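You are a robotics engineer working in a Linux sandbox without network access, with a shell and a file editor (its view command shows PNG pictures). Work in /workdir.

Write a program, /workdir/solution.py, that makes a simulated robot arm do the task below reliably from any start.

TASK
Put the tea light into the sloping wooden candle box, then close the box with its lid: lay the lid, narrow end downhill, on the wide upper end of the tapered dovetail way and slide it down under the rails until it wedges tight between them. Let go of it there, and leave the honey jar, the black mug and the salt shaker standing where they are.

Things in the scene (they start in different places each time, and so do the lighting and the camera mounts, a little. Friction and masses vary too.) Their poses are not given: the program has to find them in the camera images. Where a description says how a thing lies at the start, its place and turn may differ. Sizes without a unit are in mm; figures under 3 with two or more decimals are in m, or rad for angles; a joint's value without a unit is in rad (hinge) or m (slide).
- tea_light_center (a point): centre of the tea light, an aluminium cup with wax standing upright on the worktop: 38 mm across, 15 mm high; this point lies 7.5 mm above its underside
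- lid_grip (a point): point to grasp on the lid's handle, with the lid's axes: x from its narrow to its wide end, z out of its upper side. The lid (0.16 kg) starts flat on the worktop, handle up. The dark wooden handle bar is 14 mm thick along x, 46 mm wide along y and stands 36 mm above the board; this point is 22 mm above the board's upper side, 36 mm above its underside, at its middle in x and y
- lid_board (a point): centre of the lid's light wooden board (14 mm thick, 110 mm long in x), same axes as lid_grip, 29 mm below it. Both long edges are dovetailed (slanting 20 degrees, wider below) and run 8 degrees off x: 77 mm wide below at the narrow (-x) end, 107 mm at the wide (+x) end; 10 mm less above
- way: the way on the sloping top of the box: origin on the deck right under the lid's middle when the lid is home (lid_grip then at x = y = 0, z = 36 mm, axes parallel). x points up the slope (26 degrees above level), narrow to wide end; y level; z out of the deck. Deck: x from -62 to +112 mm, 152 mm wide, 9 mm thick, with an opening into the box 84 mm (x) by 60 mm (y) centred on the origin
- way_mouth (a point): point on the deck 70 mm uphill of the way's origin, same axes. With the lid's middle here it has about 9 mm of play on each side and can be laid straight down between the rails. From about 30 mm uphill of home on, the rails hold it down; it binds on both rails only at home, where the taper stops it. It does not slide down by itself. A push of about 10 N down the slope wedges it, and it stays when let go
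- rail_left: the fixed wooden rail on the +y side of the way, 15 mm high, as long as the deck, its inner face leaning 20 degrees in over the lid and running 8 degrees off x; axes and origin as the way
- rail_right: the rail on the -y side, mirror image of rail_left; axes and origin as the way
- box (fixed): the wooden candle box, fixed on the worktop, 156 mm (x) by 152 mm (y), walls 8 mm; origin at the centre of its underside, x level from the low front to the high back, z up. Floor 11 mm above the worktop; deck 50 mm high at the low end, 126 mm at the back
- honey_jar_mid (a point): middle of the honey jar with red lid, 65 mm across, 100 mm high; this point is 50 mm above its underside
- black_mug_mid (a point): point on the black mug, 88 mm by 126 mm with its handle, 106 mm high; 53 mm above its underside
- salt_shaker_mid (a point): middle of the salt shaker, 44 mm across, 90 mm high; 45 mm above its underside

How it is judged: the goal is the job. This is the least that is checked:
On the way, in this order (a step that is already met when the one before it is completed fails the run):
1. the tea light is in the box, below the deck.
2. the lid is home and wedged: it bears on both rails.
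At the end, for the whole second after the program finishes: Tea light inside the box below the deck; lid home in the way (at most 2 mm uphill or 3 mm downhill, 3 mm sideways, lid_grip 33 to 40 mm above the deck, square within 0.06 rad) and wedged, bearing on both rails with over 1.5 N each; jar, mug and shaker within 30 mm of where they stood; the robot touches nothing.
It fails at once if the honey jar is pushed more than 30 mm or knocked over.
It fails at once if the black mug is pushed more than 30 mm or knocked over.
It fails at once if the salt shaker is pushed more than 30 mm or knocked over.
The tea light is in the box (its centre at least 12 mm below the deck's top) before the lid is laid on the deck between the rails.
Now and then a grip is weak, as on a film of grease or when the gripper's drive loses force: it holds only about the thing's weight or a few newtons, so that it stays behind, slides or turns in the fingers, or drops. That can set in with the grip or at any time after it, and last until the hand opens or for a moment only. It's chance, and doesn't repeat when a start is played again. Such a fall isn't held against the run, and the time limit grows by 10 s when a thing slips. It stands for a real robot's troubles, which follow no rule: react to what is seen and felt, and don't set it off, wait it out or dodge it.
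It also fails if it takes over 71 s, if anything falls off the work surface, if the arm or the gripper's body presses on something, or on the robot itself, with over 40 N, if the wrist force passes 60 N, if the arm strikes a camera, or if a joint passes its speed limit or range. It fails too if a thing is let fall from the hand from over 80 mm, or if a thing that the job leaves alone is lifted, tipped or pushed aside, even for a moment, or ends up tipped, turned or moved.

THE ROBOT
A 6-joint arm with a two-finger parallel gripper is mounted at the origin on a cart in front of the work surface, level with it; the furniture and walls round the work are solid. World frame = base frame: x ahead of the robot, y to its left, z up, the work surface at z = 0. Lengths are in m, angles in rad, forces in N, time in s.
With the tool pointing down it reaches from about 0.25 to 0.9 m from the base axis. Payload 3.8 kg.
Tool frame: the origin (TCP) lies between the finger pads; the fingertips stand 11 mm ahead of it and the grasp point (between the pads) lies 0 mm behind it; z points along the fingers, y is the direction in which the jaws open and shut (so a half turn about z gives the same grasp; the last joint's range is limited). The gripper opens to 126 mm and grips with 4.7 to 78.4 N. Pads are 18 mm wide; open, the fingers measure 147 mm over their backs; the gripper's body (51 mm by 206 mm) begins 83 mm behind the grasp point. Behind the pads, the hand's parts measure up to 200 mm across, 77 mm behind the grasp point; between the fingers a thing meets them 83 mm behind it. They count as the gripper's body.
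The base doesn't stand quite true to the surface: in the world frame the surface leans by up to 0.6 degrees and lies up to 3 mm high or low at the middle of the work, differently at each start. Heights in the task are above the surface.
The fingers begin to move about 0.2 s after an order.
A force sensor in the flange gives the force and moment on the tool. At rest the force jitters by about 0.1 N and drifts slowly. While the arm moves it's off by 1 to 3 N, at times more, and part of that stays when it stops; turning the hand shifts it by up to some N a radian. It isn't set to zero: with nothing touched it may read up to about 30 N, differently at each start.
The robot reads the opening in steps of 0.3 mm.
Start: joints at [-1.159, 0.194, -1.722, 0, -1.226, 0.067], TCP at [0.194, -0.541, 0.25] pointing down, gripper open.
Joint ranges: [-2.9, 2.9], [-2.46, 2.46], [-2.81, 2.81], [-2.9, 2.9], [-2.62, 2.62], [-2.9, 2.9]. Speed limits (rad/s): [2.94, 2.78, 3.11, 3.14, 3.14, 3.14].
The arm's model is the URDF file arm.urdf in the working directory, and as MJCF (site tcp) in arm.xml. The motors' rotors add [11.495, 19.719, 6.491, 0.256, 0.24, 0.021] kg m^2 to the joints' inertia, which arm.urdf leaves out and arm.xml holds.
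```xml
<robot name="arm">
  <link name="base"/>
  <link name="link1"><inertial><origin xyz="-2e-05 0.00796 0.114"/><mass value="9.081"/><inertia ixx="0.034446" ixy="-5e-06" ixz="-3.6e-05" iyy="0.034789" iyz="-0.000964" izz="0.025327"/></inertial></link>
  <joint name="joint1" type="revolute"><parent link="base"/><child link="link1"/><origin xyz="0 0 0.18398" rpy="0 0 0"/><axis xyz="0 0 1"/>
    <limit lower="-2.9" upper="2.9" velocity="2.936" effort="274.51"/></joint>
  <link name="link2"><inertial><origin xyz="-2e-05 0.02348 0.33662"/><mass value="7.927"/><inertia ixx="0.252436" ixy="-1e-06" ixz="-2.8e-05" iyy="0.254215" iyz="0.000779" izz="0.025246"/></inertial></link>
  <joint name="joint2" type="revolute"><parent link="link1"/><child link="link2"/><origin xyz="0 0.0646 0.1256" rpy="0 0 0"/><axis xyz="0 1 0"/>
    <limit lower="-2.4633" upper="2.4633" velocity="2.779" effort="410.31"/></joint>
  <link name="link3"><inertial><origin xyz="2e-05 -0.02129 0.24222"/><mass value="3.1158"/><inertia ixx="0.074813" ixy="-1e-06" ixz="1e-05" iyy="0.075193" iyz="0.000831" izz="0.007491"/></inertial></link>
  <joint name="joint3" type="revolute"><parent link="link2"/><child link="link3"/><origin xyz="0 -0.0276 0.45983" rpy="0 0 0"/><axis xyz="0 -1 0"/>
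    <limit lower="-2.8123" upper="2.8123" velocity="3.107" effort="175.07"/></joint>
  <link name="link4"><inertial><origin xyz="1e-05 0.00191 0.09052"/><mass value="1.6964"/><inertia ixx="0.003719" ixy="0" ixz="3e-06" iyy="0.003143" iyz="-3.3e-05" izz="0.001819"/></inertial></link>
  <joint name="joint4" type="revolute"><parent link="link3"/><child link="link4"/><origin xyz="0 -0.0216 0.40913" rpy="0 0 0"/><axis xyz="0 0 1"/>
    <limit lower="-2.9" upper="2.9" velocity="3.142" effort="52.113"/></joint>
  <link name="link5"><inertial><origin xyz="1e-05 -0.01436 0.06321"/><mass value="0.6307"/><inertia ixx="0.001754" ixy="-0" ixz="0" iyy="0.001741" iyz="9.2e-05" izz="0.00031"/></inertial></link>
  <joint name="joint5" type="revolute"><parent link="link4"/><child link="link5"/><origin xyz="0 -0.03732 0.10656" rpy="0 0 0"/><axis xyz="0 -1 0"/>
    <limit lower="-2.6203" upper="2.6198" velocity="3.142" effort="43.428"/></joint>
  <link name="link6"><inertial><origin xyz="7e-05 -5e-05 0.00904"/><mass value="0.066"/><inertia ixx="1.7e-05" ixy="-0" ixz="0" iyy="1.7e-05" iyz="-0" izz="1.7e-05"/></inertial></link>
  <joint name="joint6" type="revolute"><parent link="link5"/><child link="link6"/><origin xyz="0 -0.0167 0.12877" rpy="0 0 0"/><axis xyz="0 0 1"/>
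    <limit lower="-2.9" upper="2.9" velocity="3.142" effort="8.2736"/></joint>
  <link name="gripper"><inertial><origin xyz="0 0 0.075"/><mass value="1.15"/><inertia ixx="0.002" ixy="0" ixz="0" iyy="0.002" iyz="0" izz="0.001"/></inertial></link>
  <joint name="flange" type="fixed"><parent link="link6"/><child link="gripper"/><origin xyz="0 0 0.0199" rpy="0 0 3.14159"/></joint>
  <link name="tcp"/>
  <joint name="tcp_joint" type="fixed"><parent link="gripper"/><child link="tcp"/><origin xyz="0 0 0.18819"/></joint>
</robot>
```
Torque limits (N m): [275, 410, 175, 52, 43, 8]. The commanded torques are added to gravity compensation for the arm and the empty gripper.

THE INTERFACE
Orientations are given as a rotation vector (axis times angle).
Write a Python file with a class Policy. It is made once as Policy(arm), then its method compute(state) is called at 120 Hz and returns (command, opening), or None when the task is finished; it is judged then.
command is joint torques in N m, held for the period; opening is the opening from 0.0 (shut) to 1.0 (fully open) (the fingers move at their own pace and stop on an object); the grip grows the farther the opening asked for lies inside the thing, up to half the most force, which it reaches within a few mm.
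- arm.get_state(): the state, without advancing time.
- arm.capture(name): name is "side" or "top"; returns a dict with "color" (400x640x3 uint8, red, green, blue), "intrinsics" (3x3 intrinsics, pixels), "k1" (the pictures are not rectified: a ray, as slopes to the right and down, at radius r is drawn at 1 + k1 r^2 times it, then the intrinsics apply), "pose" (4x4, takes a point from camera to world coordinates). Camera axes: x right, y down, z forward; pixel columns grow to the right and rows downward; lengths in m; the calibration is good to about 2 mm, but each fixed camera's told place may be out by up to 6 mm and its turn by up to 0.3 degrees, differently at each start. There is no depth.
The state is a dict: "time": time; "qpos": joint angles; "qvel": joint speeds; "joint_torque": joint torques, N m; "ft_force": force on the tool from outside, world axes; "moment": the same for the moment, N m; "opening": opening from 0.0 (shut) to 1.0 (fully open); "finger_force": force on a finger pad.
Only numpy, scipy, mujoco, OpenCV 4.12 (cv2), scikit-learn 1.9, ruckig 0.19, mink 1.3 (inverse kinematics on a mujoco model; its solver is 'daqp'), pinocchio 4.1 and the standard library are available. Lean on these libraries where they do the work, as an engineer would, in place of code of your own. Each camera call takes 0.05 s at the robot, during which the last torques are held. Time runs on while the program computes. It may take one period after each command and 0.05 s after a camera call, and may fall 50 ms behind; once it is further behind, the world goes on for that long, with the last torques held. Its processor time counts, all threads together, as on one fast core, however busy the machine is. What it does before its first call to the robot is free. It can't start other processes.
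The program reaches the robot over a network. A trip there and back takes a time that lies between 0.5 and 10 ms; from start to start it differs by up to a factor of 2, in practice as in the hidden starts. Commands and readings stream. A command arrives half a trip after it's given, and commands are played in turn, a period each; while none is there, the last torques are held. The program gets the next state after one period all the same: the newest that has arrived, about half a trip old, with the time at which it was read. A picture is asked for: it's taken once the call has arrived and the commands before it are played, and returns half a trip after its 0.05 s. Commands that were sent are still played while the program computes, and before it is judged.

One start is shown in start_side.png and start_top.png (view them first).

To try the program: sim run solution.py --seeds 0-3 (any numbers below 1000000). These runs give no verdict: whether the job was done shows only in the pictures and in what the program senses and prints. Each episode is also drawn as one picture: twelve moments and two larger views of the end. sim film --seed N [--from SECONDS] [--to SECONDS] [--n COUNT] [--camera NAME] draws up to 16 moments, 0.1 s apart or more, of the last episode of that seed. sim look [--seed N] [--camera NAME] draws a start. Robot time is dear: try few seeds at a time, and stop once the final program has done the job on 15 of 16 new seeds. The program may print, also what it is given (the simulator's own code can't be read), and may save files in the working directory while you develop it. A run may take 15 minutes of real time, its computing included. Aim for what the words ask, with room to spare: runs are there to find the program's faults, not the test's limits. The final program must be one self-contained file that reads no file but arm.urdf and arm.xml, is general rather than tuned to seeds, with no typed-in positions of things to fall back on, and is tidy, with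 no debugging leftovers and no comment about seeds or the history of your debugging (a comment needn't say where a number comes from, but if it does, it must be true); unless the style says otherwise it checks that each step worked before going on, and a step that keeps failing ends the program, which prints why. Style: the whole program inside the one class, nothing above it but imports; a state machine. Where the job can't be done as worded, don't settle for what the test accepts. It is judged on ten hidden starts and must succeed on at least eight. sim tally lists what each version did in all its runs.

View /workdir/start_side.png

View /workdir/start_top.png

```bash
cd /workdir; ls -la; cat arm.xml; sim --help; nproc
```

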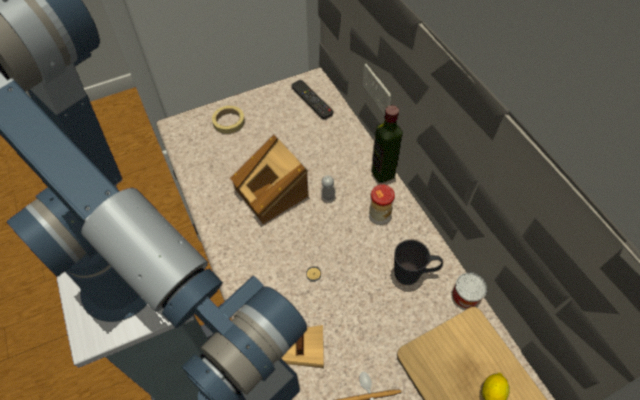

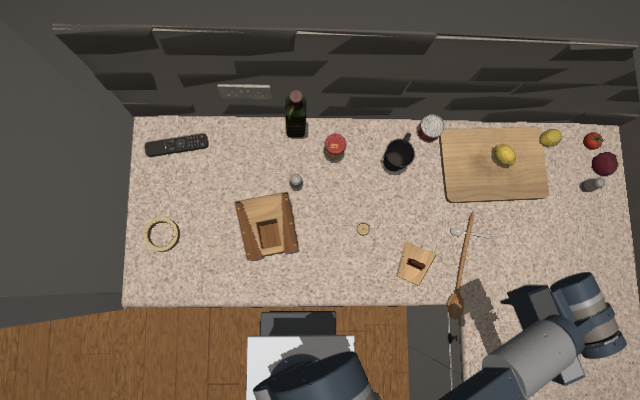

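```text
total 748
drwxr-xr-x  3 agent agent   4096 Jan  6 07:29 .
drwxr-xr-x 23 root  root    4096 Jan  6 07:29 ..
-rw-r--r--  1 agent agent   3054 Jan  1  1970 arm.urdf
-rw-r--r--  1 agent agent   2088 Jan  1  1970 arm.xml
drwxr-xr-x  2 agent agent   4096 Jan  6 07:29 pics
-rw-r--r--  1 agent agent 403161 Jan  1  1970 start_side.png
-rw-r--r--  1 agent agent 339090 Jan  1  1970 start_top.png
<mujoco model="arm">
  <compiler angle="radian" eulerseq="XYZ"/>
  <worldbody>
    <body name="link1" pos="0 0 0.18398" euler="0 0 0">
      <joint name="joint1" axis="0 0 1" range="-2.9 2.9" armature="11.5"/>
      <inertial pos="-2e-05 0.00796 0.114" mass="9.081" fullinertia="0.034446 0.034789 0.025327 -5e-06 -3.6e-05 -0.000964"/>
      <body name="link2" pos="0 0.0646 0.1256" euler="0 0 0">
        <joint name="joint2" axis="0 1 0" range="-2.4633 2.4633" armature="19.7"/>
        <inertial pos="-2e-05 0.02348 0.33662" mass="7.927" fullinertia="0.252436 0.254215 0.025246 -1e-06 -2.8e-05 0.000779"/>
        <body name="link3" pos="0 -0.0276 0.45983" euler="0 0 0">
          <joint name="joint3" axis="0 -1 0" range="-2.8123 2.8123" armature="6.49"/>
          <inertial pos="2e-05 -0.02129 0.24222" mass="3.1158" fullinertia="0.074813 0.075193 0.007491 -1e-06 1e-05 0.000831"/>
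          <body name="link4" pos="0 -0.0216 0.40913" euler="0 0 0">
            <joint name="joint4" axis="0 0 1" range="-2.9 2.9" armature="0.256"/>
            <inertial pos="1e-05 0.00191 0.09052" mass="1.6964" fullinertia="0.003719 0.003143 0.001819 0 3e-06 -3.3e-05"/>
            <body name="link5" pos="0 -0.03732 0.10656" euler="0 0 0">
              <joint name="joint5" axis="0 -1 0" range="-2.6203 2.6198" armature="0.24"/>
              <inertial pos="1e-05 -0.01436 0.06321" mass="0.6307" fullinertia="0.001754 0.001741 0.00031 -0 0 9.2e-05"/>
              <body name="link6" pos="0 -0.0167 0.12877" euler="0 0 0">
                <joint name="joint6" axis="0 0 1" range="-2.9 2.9" armature="0.0208"/>
                <inertial pos="7e-05 -5e-05 0.00904" mass="0.066" fullinertia="1.7e-05 1.7e-05 1.7e-05 -0 0 -0"/>
                <body name="gripper" pos="0 0 0.0199" euler="0 0 3.14159">
                  <inertial pos="0 0 0.075" mass="1.15" diaginertia="0.002 0.002 0.001"/>
                  <site name="tcp" pos="0 0 0.18819"/>
                </body>
              </body>
            </body>
          </body>
        </body>
      </body>
    </body>
  </worldbody>
</mujoco>usage: sim [-h] {run,look,film,tally} ...

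positional arguments:
  {run,look,film,tally}

options:
  -h, --help            show this help message and exit
4
```

```bash
cd /workdir; for c in run look film tally; do sim $c --help; done; sim look --seed 1; ls pics; python -c "import matplotlib; print(1)"
```

```text
usage: sim run [-h] [--seeds SEEDS] [--film] program

positional arguments:
  program

options:
  -h, --help     show this help message and exit
  --seeds SEEDS
  --film
usage: sim look [-h] [--seed SEED] [--camera CAMERA]

options:
  -h, --help       show this help message and exit
  --seed SEED
  --camera CAMERA
usage: sim film [-h] [--seed SEED] [--from START] [--to STOP] [--n N]
                [--camera CAMERA]

options:
  -h, --help       show this help message and exit
  --seed SEED
  --from START
  --to STOP
  --n N
  --camera CAMERA
usage: sim tally [-h] [program]

positional arguments:
  program

options:
  -h, --help  show this help message and exit
picture: /workdir/pics/look_1.png
look_1.png
Traceback (most recent call last):
  File "<string>", line 1, in <module>
    import matplotlib; print(1)
    ^^^^^^^^^^^^^^^^^
ModuleNotFoundError: No module named 'matplotlib'
```

View /workdir/pics/look_1.png

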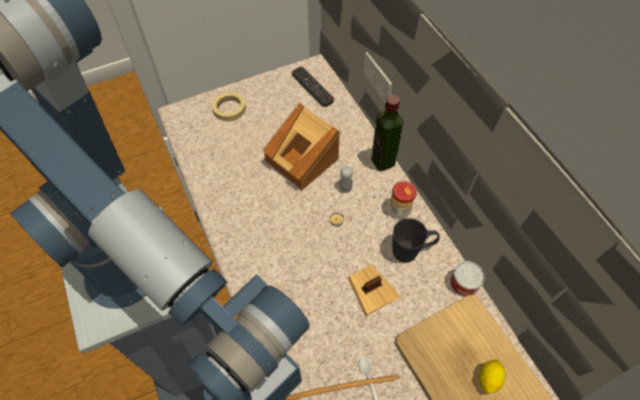

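```bash
cd /workdir; mkdir -p data; cat > cap.py <<'E'
import numpy as np, pickle, glob
class Policy:
    def __init__(s, arm):
        s.arm=arm
        d={'state':arm.get_state()}
        for n in ('top','side'):
            d[n]=[arm.capture(n) for _ in range(2)]
        k=len(glob.glob('/workdir/data/c*.pkl'))
        pickle.dump(d,open('/workdir/data/c%02d.pkl'%k,'wb'))
        np.set_printoptions(precision=4,suppress=True)
        print(k,d['state'])
        for n in ('top','side'):
            c=d[n][0]; print(n,c['intrinsics'],c['k1'],c['pose'])
    def compute(s,st):
        return None
E
sim run cap.py --seeds 0-1; ls data pics
```

```text
seed 0: ran (1.5 s)
  peaks (forces smoothed over 0.04 s; joint_speed as a share of its limit): {'wrist_N': 0.05, 'joint_speed': 0.0}
  printed:
    1 {'time': 0.0, 'qpos': array([-1.1588,  0.1942, -1.7238,  0.0001, -1.2257,  0.0672]), 'qvel': array([ 0.0008, -0.0004, -0.0016, -0.0006, -0.0013, -0.0001]), 'joint_torque': array([ -0.0994, -34.0875,  23.4595,  -0.8902,   0.0083,   0.0029]), 'ft_force': array([  9.5001,  17.817 , -29.8152]), 'moment': array([ 0.5874, -0.0387,  0.1651]), 'finger_force': 0.0, 'opening': 1.0009749524413445}
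    top [[458.6117   0.     321.9168]
     [  0.     458.6117 201.6275]
     [  0.       0.       1.    ]] -0.03828356745308042 [[ 0.0027 -0.9832  0.1827  0.3278]
     [-0.9986 -0.0124 -0.052   0.0249]
     [ 0.0534 -0.1823 -0.9818  1.3839]
     [ 0.      0.      0.      1.    ]]
    side [[505.4468   0.     322.6624]
     [  0.     505.4468 202.8766]
     [  0.       0.       1.    ]] -0.07274602300531144 [[ 0.8922 -0.3818  0.2411  0.2321]
     [-0.4512 -0.7324  0.5098 -0.7377]
     [-0.018  -0.5637 -0.8258  1.1739]
     [ 0.      0.      0.      1.    ]]
seed 1: ran (1.51 s)
  peaks (forces smoothed over 0.04 s; joint_speed as a share of its limit): {'wrist_N': 0.04, 'joint_speed': 0.0}
  printed:
    0 {'time': 0.0, 'qpos': array([-1.1588,  0.1942, -1.7238,  0.0001, -1.2257,  0.0672]), 'qvel': array([-0.0003,  0.0003, -0.0013, -0.0001,  0.0017,  0.0013]), 'joint_torque': array([  0.2618, -34.198 ,  23.4359,  -0.8609,   0.0093,   0.0067]), 'ft_force': array([  2.5311, -17.3007,  -7.6968]), 'moment': array([0.0486, 0.0002, 0.0303]), 'finger_force': 0.0, 'opening': 1.0009749524413445}
    top [[458.6117   0.     321.9168]
     [  0.     458.6117 201.6275]
     [  0.       0.       1.    ]] -0.03828356745308042 [[-0.0185 -0.9884  0.1506  0.3387]
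     [-0.998   0.0091 -0.0629  0.0227]
     [ 0.0608 -0.1515 -0.9866  1.3779]
     [ 0.      0.      0.      1.    ]]
    side [[505.4468   0.     322.6624]
     [  0.     505.4468 202.8766]
     [  0.       0.       1.    ]] -0.07274602300531144 [[ 0.9027 -0.3705  0.2185  0.2594]
     [-0.43   -0.7613  0.4853 -0.7255]
     [-0.0135 -0.5321 -0.8466  1.2009]
     [ 0.      0.      0.      1.    ]]
2 run
data:
c00.pkl
c01.pkl

pics:
look_1.png
```

```bash
cd /workdir; mv data/c01.pkl data/s0.pkl; mv data/c00.pkl data/s1.pkl; cat > cap.py <<'E'
import numpy as np, pickle
class Policy:
    def __init__(s, arm):
        d={'state':arm.get_state()}
        for n in ('top','side'):
            d[n]=[arm.capture(n) for _ in range(2)]
        k='%08d'%(abs(d['top'][0]['pose'][0,3])*1e8)
        pickle.dump(d,open('/workdir/data/c%s.pkl'%k,'wb'))
        print('ID',k)
    def compute(s,st):
        return None
E
sim run cap.py --seeds 2-15 > log; awk '/^seed/{s=$2; sub(":","",s)} /ID/{system("mv data/c"$2".pkl data/s"s".pkl")}' log; ls data
cat > mont.py <<'E'
import pickle,cv2,numpy as np
ims=[]
for i in range(16):
    d=pickle.load(open(f'data/s{i}.pkl','rb'))
    ims.append(cv2.resize(d['top'][0]['color'][90:330,150:510,::-1],None,fx=1.3,fy=1.3,interpolation=cv2.INTER_CUBIC))
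cv2.imwrite('m.png',np.vstack([np.hstack(ims[i*4:i*4+4]) for i in range(4)]))
ims=[]
for i in range(16):
    d=pickle.load(open(f'data/s{i}.pkl','rb'))
    ims.append(cv2.resize(d['side'][0]['color'][70:400,150:510,::-1],None,fx=1.2,fy=1.2,interpolation=cv2.INTER_CUBIC))
cv2.imwrite('m2.png',np.vstack([np.hstack(ims[i*4:i*4+4]) for i in range(4)]))
E
python mont.py
```

View /workdir/m.png

View /workdir/m2.png

```text
s0.pkl
s1.pkl
s10.pkl
s11.pkl
s12.pkl
s13.pkl
s14.pkl
s15.pkl
s2.pkl
s3.pkl
s4.pkl
s5.pkl
s6.pkl
s7.pkl
s8.pkl
s9.pkl
```

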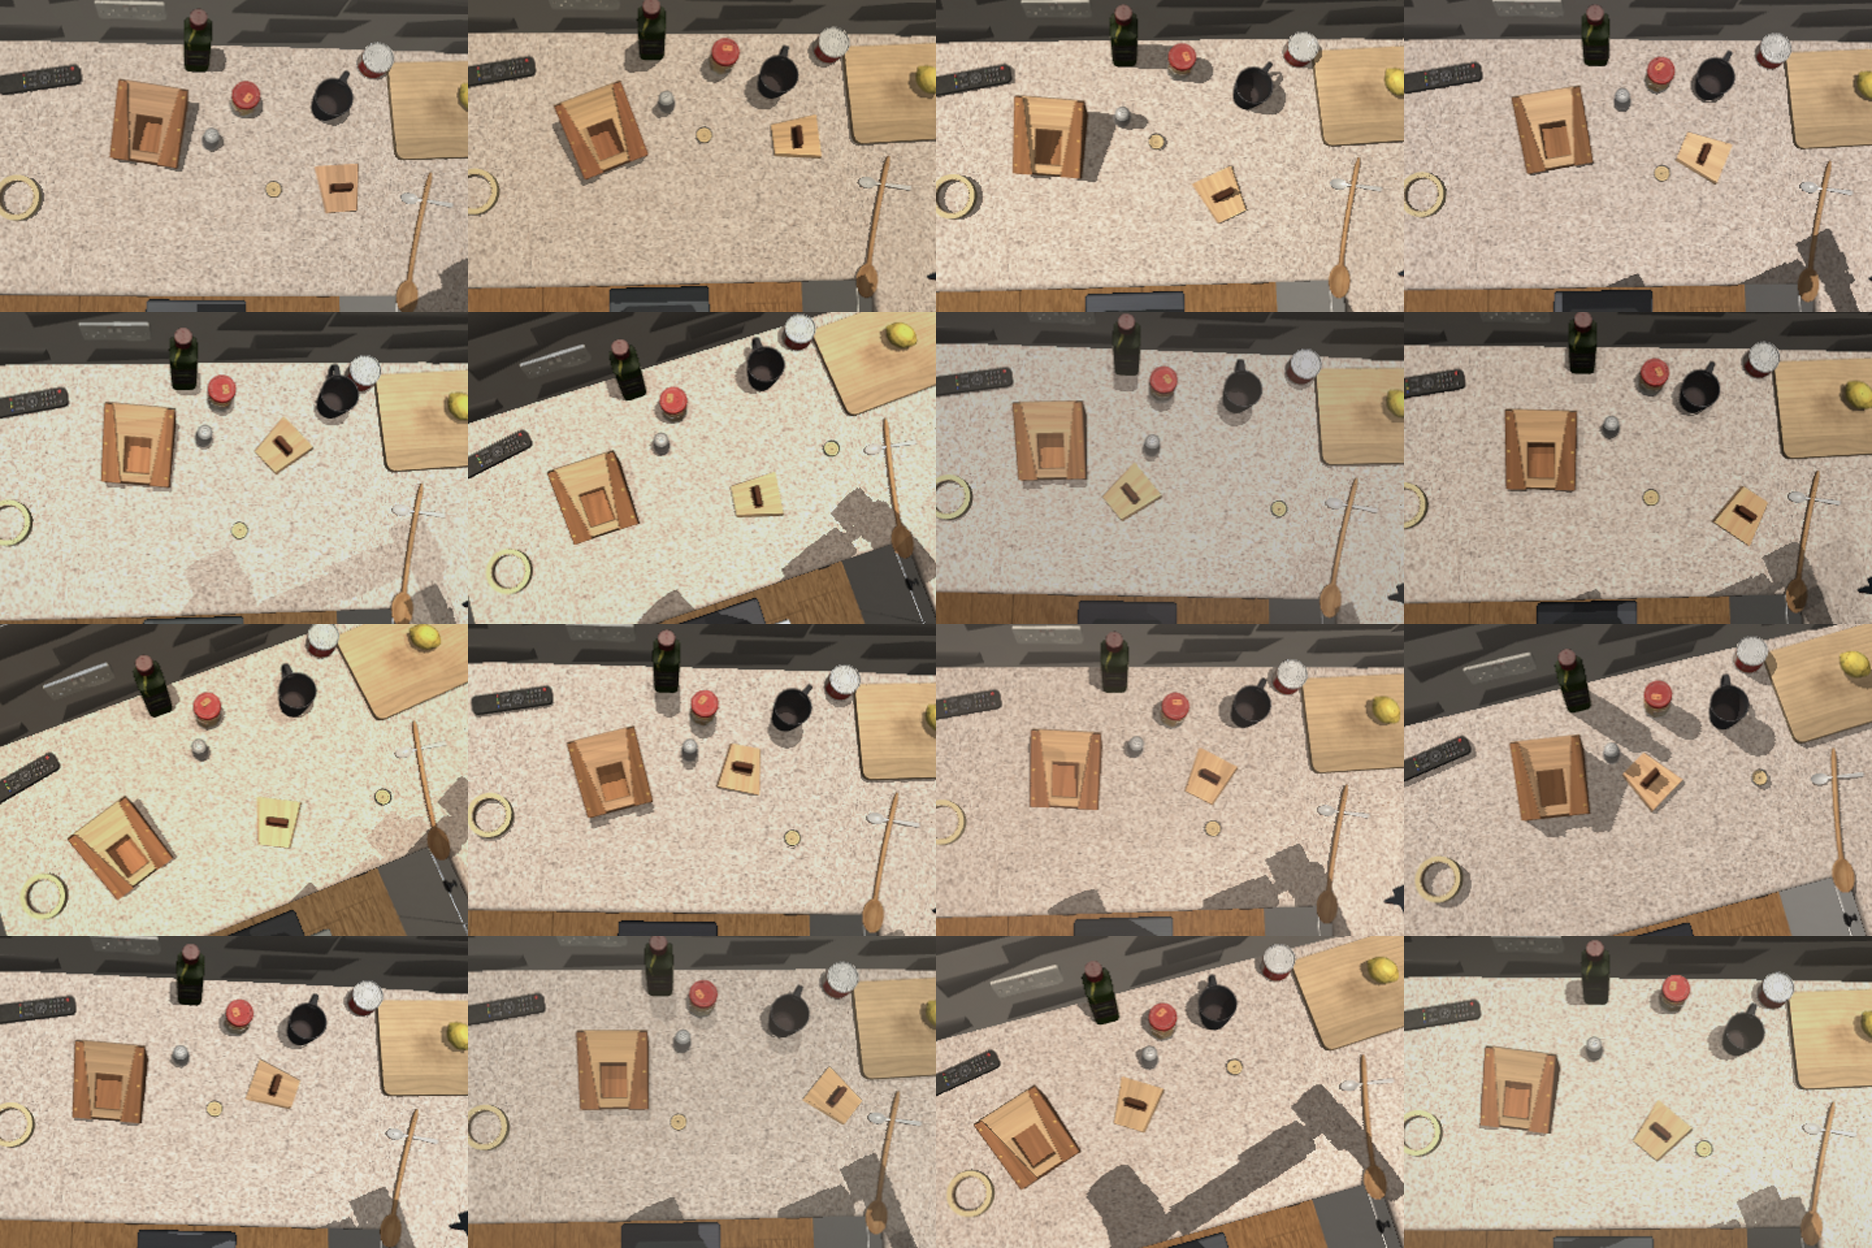

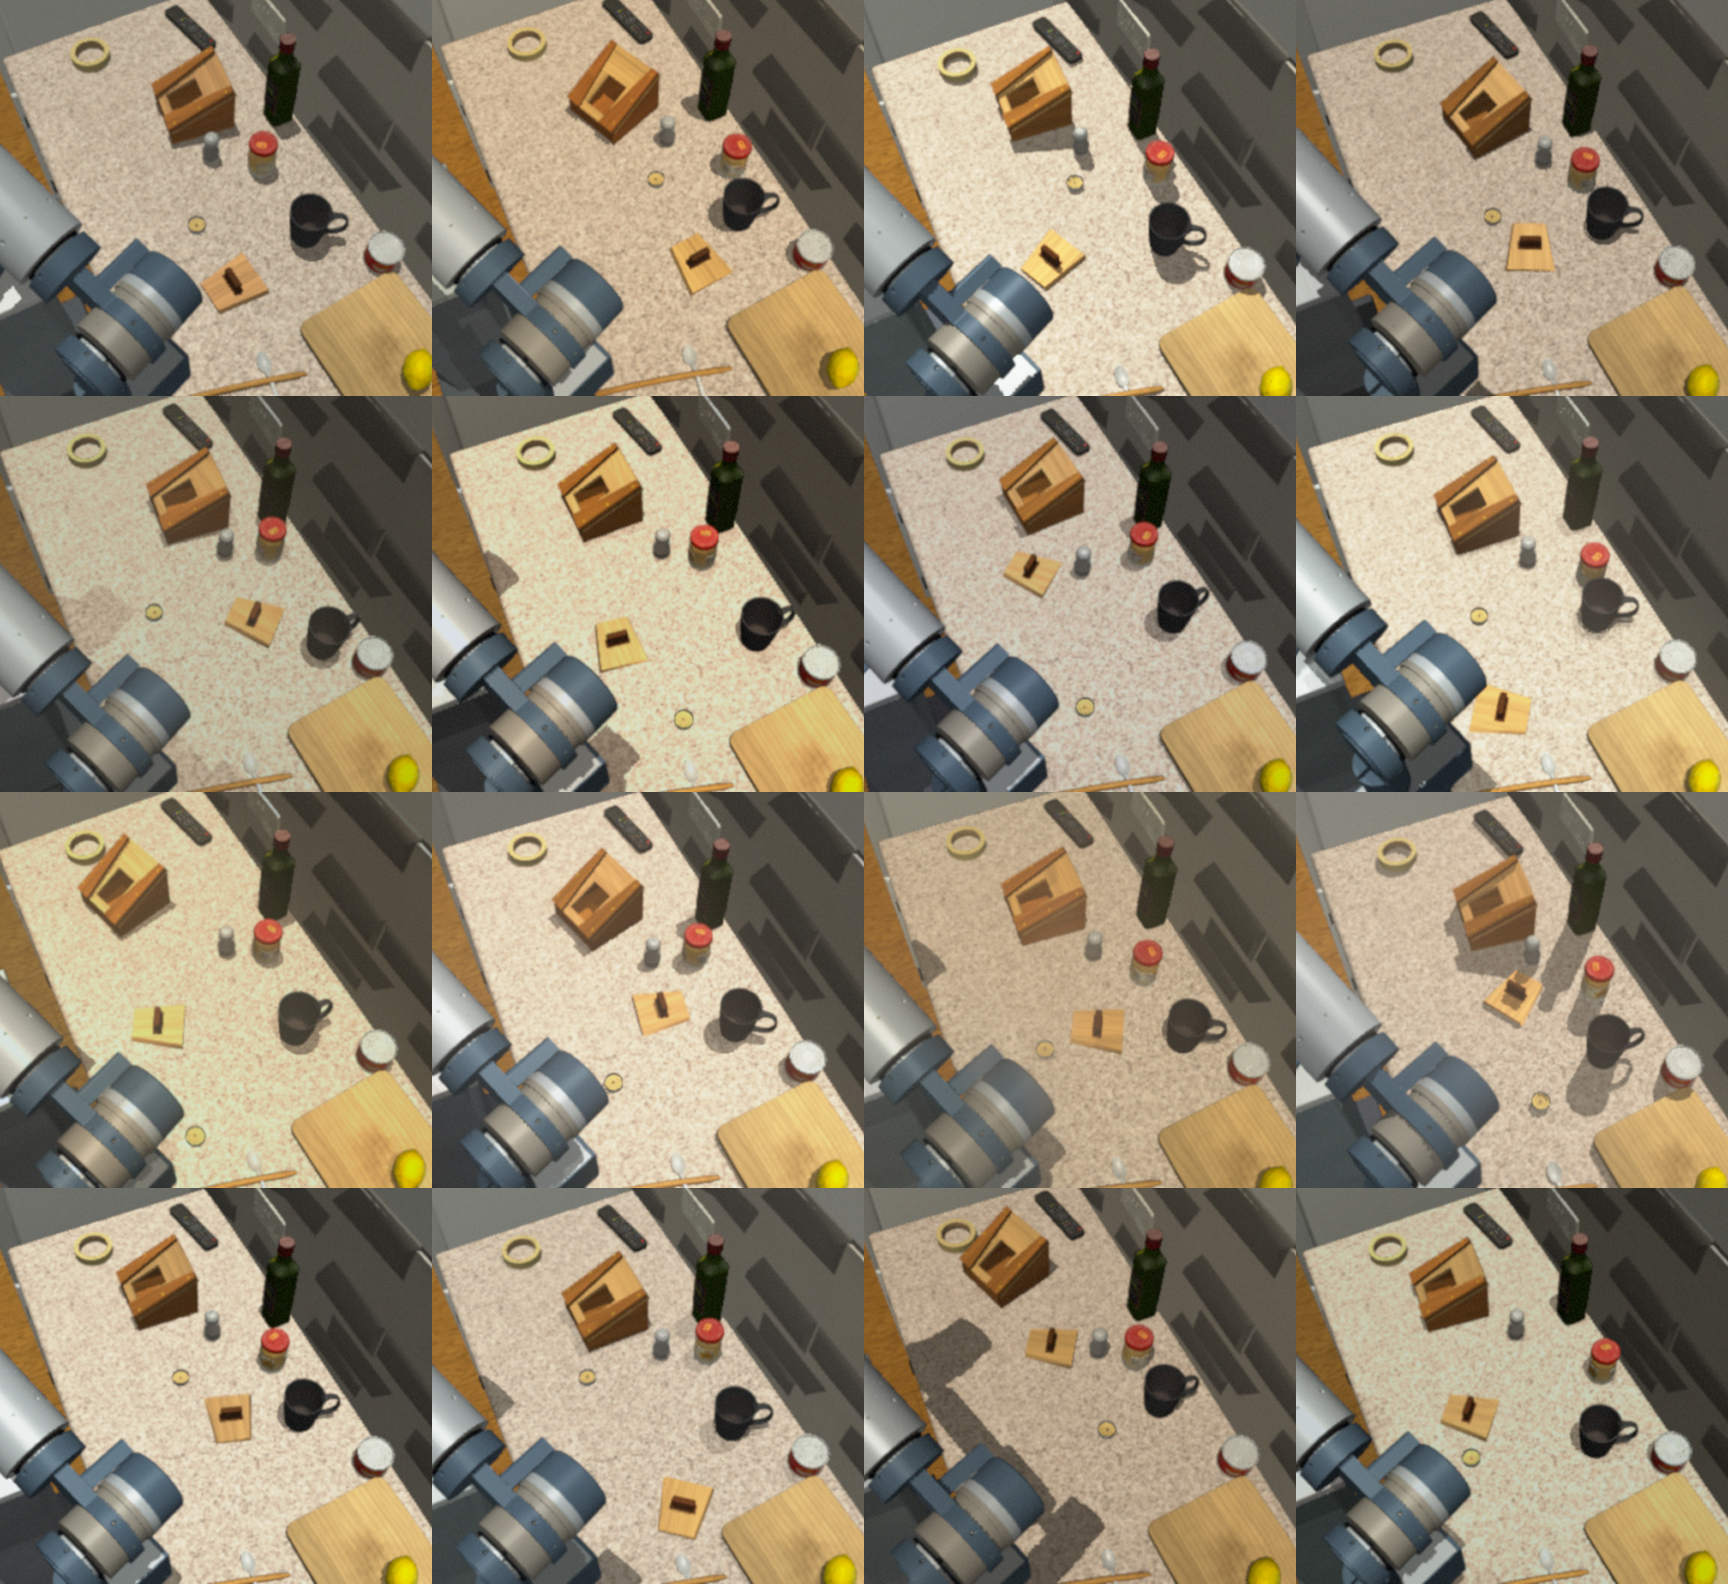

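```bash
cd /workdir; cat > geo.py <<'E'
import pickle,cv2,numpy as np
def load(i): return pickle.load(open(f'data/s{i}.pkl','rb'))
def proj(c,P):
    T=c['pose'];K=c['intrinsics'];q=(np.asarray(P)-T[:3,3])@T[:3,:3]
    s=q[...,:2]/q[...,2:];s=s*(1+c['k1']*(s**2).sum(-1,keepdims=True))
    return s*[K[0,0],K[1,1]]+K[:2,2]
def ortho(c,z,x0=.2,x1=.85,y0=-.5,y1=.45,r=.002):
    X,Y=np.meshgrid(np.arange(x1,x0,-r),np.arange(y1,y0,-r),indexing='ij')
    uv=proj(c,np.stack([X,Y,X*0+z],-1)).astype(np.float32)
    return cv2.remap(c['color'],uv[...,0],uv[...,1],cv2.INTER_CUBIC)
E
python - <<'E'
from geo import *
ims=[ortho(load(i)['top'][0],0.014)[...,::-1] for i in range(16)]
cv2.imwrite('m.png',np.vstack([np.hstack(ims[i*4:i*4+4]) for i in range(4)]))
d=load(3)
a=cv2.resize(d['top'][0]['color'][140:245,220:420,::-1],None,fx=8,fy=8,interpolation=cv2.INTER_CUBIC)
b=cv2.resize(d['side'][0]['color'][110:200,230:430,::-1],None,fx=8,fy=8,interpolation=cv2.INTER_CUBIC)
cv2.imwrite('m2.png',np.vstack([a,b]))
for n in('top','side'):
  print(np.std(d[n][0]['color'].astype(float)-d[n][1]['color'])/1.414)
for i in range(16):
  d=load(i);print(d['top'][0]['pose'][:3,3].round(3),d['side'][0]['pose'][:3,3].round(3),d['top'][0]['intrinsics'][0],d['top'][0]['k1'])
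E
```

View /workdir/m.png

View /workdir/m2.png

```text
0.45696286770460975
1.842296313975607
[0.328 0.025 1.384] [ 0.232 -0.738  1.174] [458.61174777   0.         321.91681768] -0.03828356745308042
[0.339 0.023 1.378] [ 0.259 -0.726  1.201] [458.61174777   0.         321.91681768] -0.03828356745308042
[0.311 0.005 1.405] [ 0.252 -0.74   1.187] [458.61174777   0.         321.91681768] -0.03828356745308042
[0.315 0.01  1.396] [ 0.22  -0.737  1.182] [458.61174777   0.         321.91681768] -0.03828356745308042
[0.338 0.023 1.377] [ 0.246 -0.723  1.205] [458.61174777   0.         321.91681768] -0.03828356745308042
[0.304 0.008 1.403] [ 0.261 -0.747  1.177] [458.61174777   0.         321.91681768] -0.03828356745308042
[ 3.220e-01 -1.000e-03  1.408e+00] [ 0.243 -0.738  1.203] [458.61174777   0.         321.91681768] -0.03828356745308042
[0.322 0.02  1.374] [ 0.228 -0.76   1.163] [458.61174777   0.         321.91681768] -0.03828356745308042
[0.308 0.028 1.395] [ 0.265 -0.722  1.193] [458.61174777   0.         321.91681768] -0.03828356745308042
[0.311 0.021 1.401] [ 0.259 -0.747  1.186] [458.61174777   0.         321.91681768] -0.03828356745308042
[0.326 0.011 1.41 ] [ 0.254 -0.715  1.176] [458.61174777   0.         321.91681768] -0.03828356745308042
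[0.3   0.023 1.37 ] [ 0.233 -0.73   1.178] [458.61174777   0.         321.91681768] -0.03828356745308042
[0.299 0.019 1.405] [ 0.247 -0.737  1.197] [458.61174777   0.         321.91681768] -0.03828356745308042
[0.336 0.002 1.384] [ 0.266 -0.752  1.179] [458.61174777   0.         321.91681768] -0.03828356745308042
[0.297 0.021 1.373] [ 0.259 -0.713  1.18 ] [458.61174777   0.         321.91681768] -0.03828356745308042
[ 0.305 -0.006  1.371] [ 0.262 -0.757  1.184] [458.61174777   0.         321.91681768] -0.03828356745308042
```

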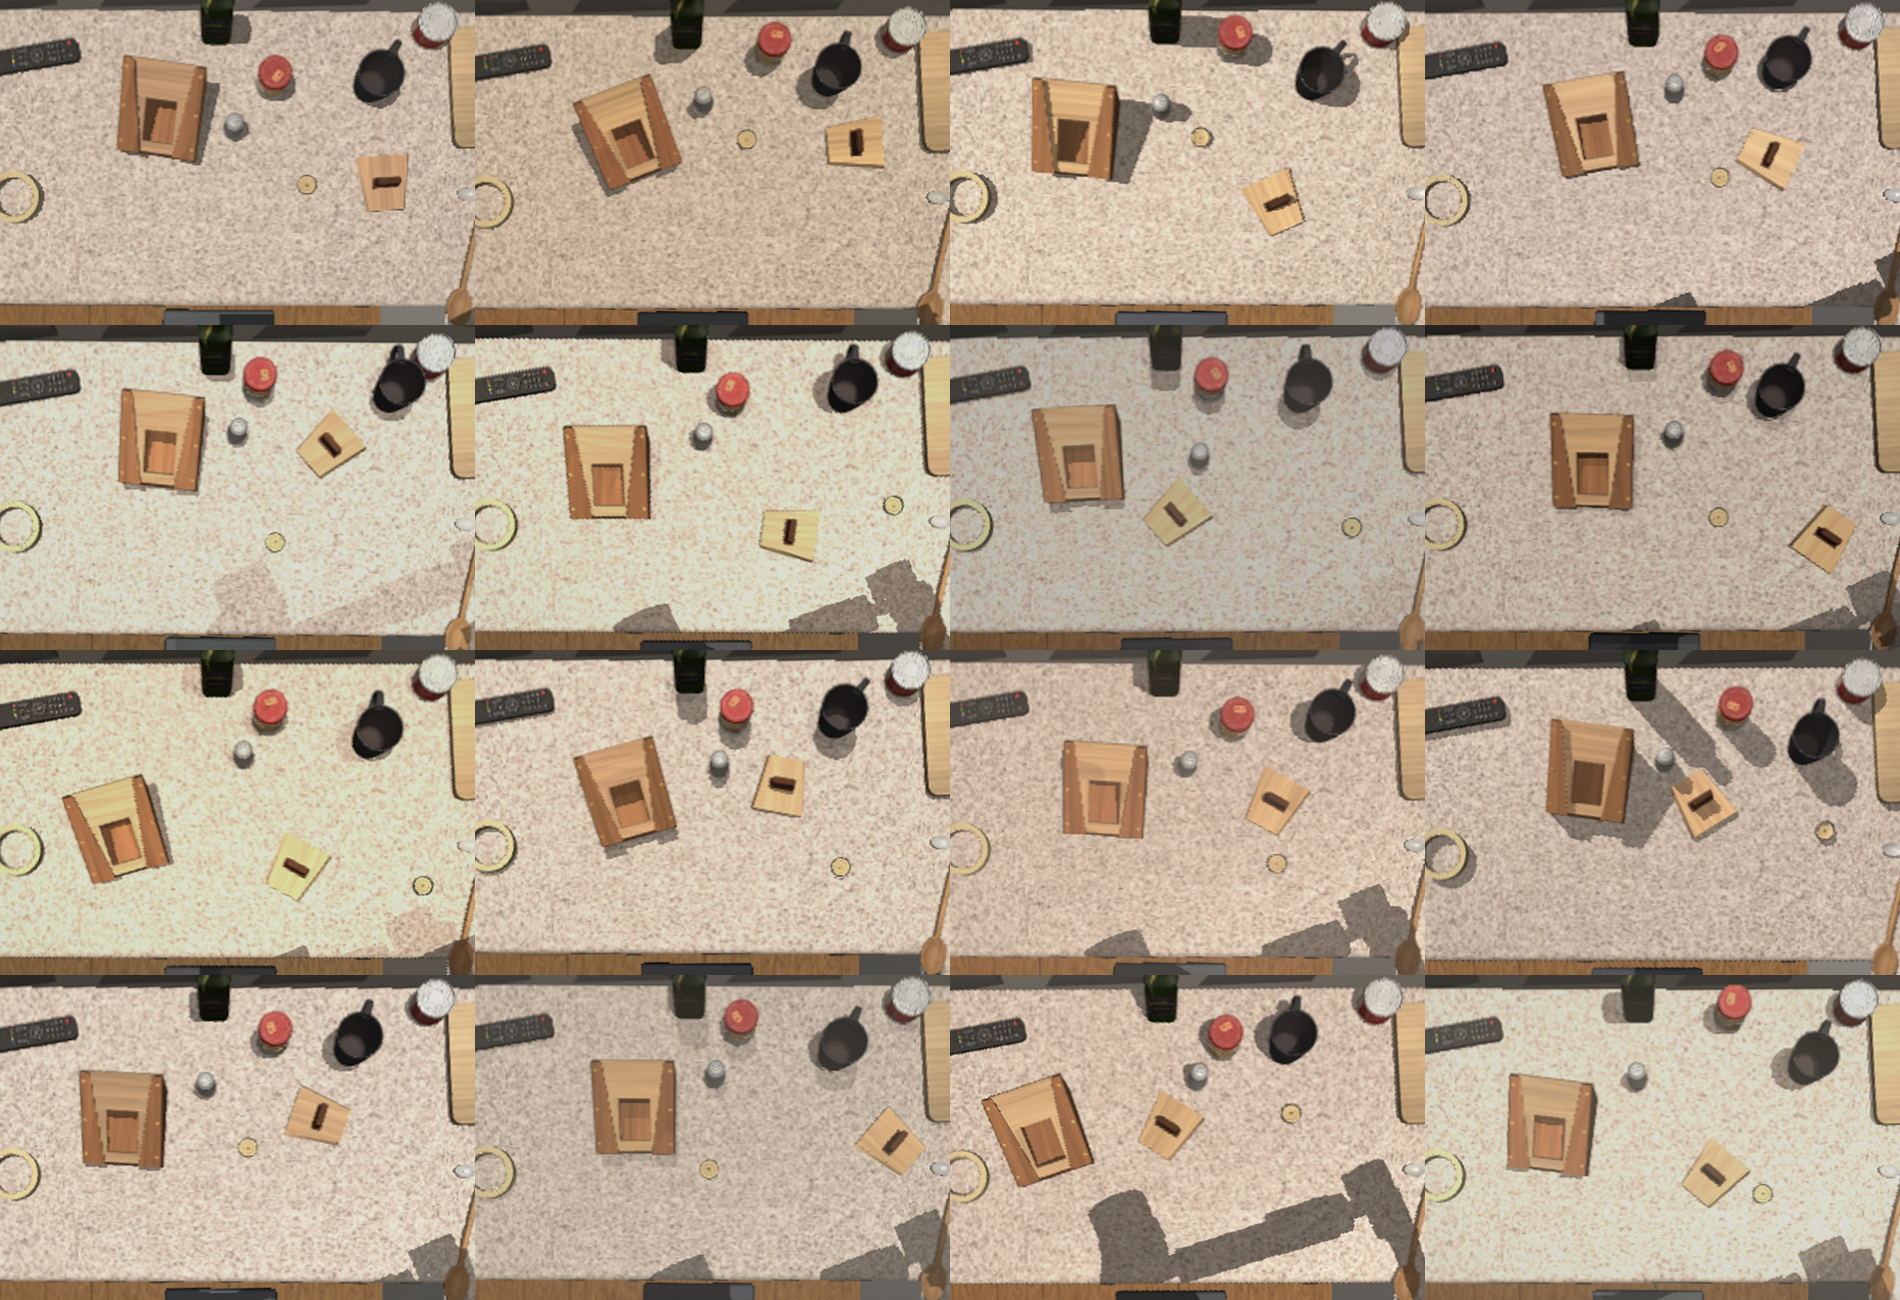

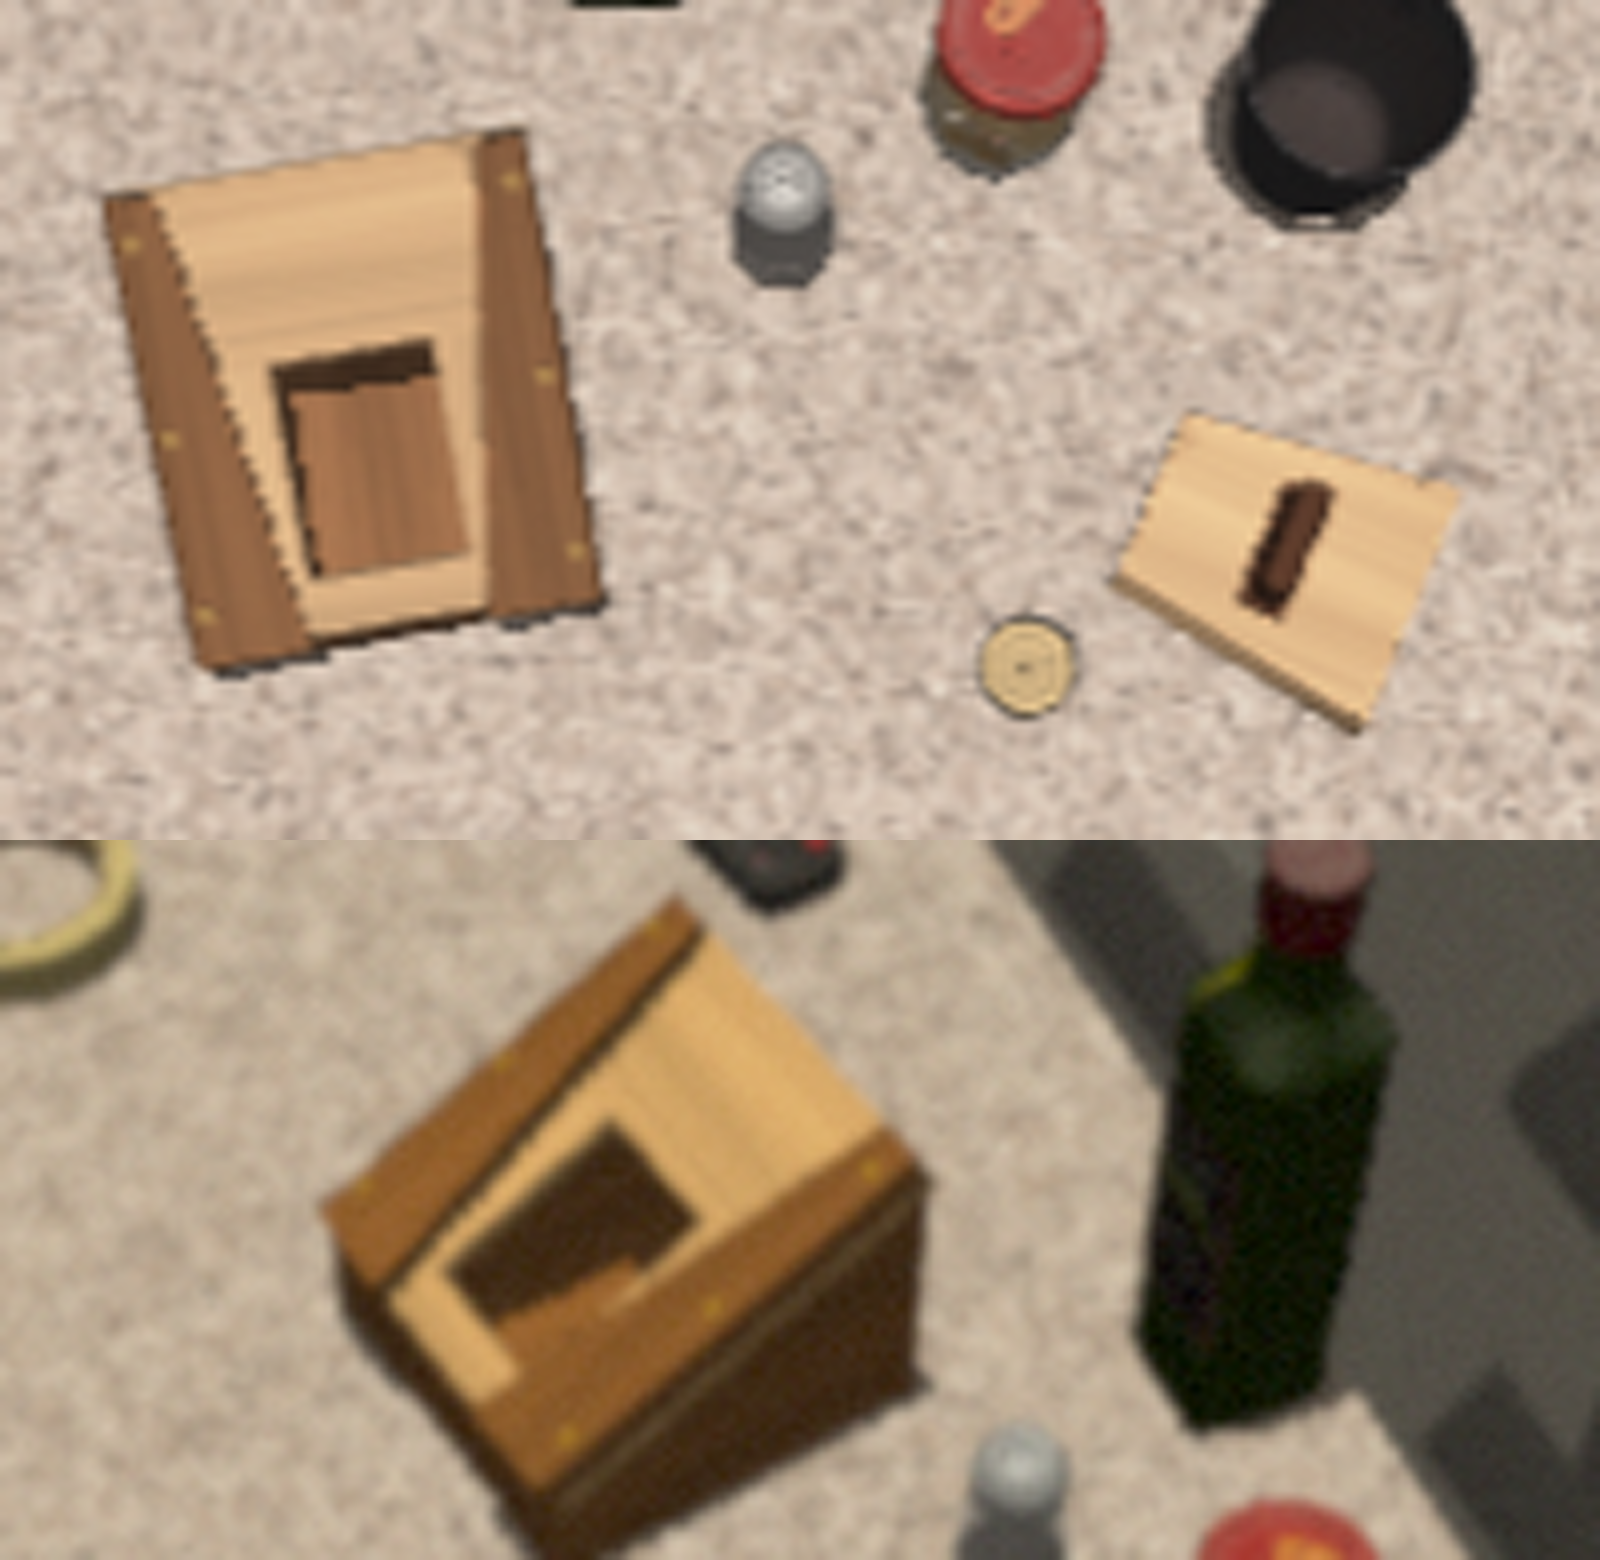

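```bash
cd /workdir; cat > exp.py <<'E'
import numpy as np, pickle, mujoco, ruckig, time
from scipy.spatial.transform import Rotation as Rot
class Policy:
    def __init__(s, arm):
        s.m=mujoco.MjModel.from_xml_path('arm.xml'); s.d=mujoco.MjData(s.m)
        s.arm=arm; s.st=arm.get_state(); s.q=s.st['qpos'].copy(); s.v=np.zeros(6); s.I=np.zeros(6)
        p,R,J=s.fk(s.q); print(p,R)
        s.x=np.r_[p,0,0,np.arctan2(R[1,0],R[0,0])]; s.op=1.; s.log=[]; s.pics=[]; s.g=s.run()
    def fk(s,q):
        s.d.qpos[:]=q; mujoco.mj_kinematics(s.m,s.d); mujoco.mj_comPos(s.m,s.d)
        J=np.zeros((6,6)); mujoco.mj_jacSite(s.m,s.d,J[:3],J[3:],0)
        return s.d.site_xpos[0].copy(),s.d.site_xmat[0].reshape(3,3).copy(),J
    def move(s,x):
        o=ruckig.Ruckig(6);i=ruckig.InputParameter(6);t=ruckig.Trajectory(6)
        i.current_position=s.x;i.target_position=x;i.max_velocity=[.4]*3+[1,1,1.6];i.max_acceleration=[1]*3+[3,3,4];i.max_jerk=[6]*3+[20]*3
        i.synchronization=ruckig.Synchronization.Phase
        o.calculate(i,t)
        for k in np.arange(0,t.duration+1/120,1/120):
            s.x=np.array(t.at_time(k)[0]); yield
    def wait(s,t):
        for _ in range(int(t*120)): yield
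    def snap(s):
        s.pics.append(dict(st=s.st,top=s.arm.capture('top'),side=s.arm.capture('side')))
    def run(s):
        s.snap()
        yield
        yield from s.move([.42,-.15,.2,0,0,-np.pi/2])
        yield from s.move([.42,-.12,.11,-.7,0,-np.pi/2])
        yield from s.wait(.6); s.snap()
        s.op=.5; yield from s.wait(1.2); s.snap()
        s.op=0; yield from s.wait(1.2); s.snap()
        s.op=.5
        yield from s.move([.42,-.12,.2,0,-.45,0])
        yield from s.wait(.6); s.snap()
        yield from s.move([.42,-.12,.2,0,0,-1.])
        yield from s.wait(.3)
        pickle.dump((s.log,s.pics),open('/workdir/data/exp.pkl','wb'))
    def compute(s,st):
        s.st=st
        try: next(s.g)
        except StopIteration: return None
        Rd=Rot.from_rotvec([s.x[3],s.x[4],0]).as_matrix()@Rot.from_euler('z',s.x[5]).as_matrix()@np.diag([1,-1,-1])
        q=s.q.copy()
        for _ in range(2):
            p,R,J=s.fk(q); q+=np.linalg.solve(J,np.r_[s.x[:3]-p,Rot.from_matrix(Rd@R.T).as_rotvec()])
        v=(q-s.q)*120; a=np.clip((v-s.v)*120,-15,15); s.q=q;s.v=v
        s.d.qpos[:]=st['qpos'];s.d.qvel[:]=v; mujoco.mj_forward(s.m,s.d); M=np.zeros((6,6)); mujoco.mj_fullM(s.m,M,s.d.qM) if hasattr(s.d,'qM') else mujoco.mj_fullM(s.m,s.d,M)
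        b=s.d.qfrc_bias.copy(); s.d.qvel[:]=0; mujoco.mj_forward(s.m,s.d); b-=s.d.qfrc_bias
        e=q-v*.015-st['qpos']; w=20
        s.I+=e/120
        tau=M@(a+w*w*e+2*.8*w*(v-st['qvel'])+w*w*4*s.I)+b
        s.log.append(np.r_[st['time'],q,v,st['qpos'],st['qvel'],tau,M@a+b,st['ft_force'],st['moment'],st['opening'],st['finger_force'],s.op,st['joint_torque']])
        return tau,s.op
E
sim run exp.py --seeds 3; ls pics
```

```text
seed 3: stopped at 0.10 s: the program stopped with an error, or used up its computing time (0.1 s)
  peaks (forces smoothed over 0.04 s; joint_speed as a share of its limit): {'wrist_N': 0.05, 'joint_speed': 0.0}
  printed:
    Traceback (most recent call last):
      File "/workdir/exp.py", line 47, in compute
        s.d.qpos[:]=st['qpos'];s.d.qvel[:]=v; mujoco.mj_forward(s.m,s.d); M=np.zeros((6,6)); mujoco.mj_fullM(s.m,M,s.d.qM) if hasattr(s.d,'qM') else mujoco.mj_fullM(s.m,s.d,M)
                                                                                             ~~~~~~~~~~~~~~~^^^^^^^^^^^^^^
    TypeError: mj_fullM(): incompatible function arguments. The following argument types are supported:
        1. (m: mujoco._structs.MjModel, d: mujoco._structs.MjData, dst: typing.Annotated[numpy.typing.NDArray[numpy.float64], "[m, n]", "flags.writeable", "flags.c_contiguous"]) -> None
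    
    Invoked with: <mujoco._structs.MjModel object at 0x7f7bd75c9630>, array([[0., 0., 0., 0., 0., 0.],
           [0., 0., 0., 0., 0., 0.],
           [0., 0., 0., 0., 0., 0.],
           [0., 0., 0., 0., 0., 0.],
           [0., 0., 0., 0., 0., 0.],
           [0., 0., 0., 0., 0., 0.]]), array([ 1.31787012e+01,  2.29735043e+01, -2.48995819e-01,  7.83763815e+00,
           -1.03035658e+00,  1.53145850e-02,  3.20840338e-01, -5.46144969e-02,
            4.79548991e-02,  1.62818410e-01,  3.05063919e-01, -5.59453410e-03,
            1.18474816e-01,  1.97283944e-02,  1.18144718e-02,  2.18170005e-02,
           -4.10993730e-07,  3.44726657e-04, -1.00561281e-06, -3.40497472e-07,
           -1.01434326e-03])
    [ 0.19406827 -0.54045529  0.24841704] [[ 3.37990035e-01 -9.41149363e-01 -7.82643749e-04]
     [-9.41147296e-01 -3.37990934e-01  1.97390148e-03]
     [-2.12226262e-03  6.94240159e-05 -9.99997746e-01]]
1 run
look_1.png
```

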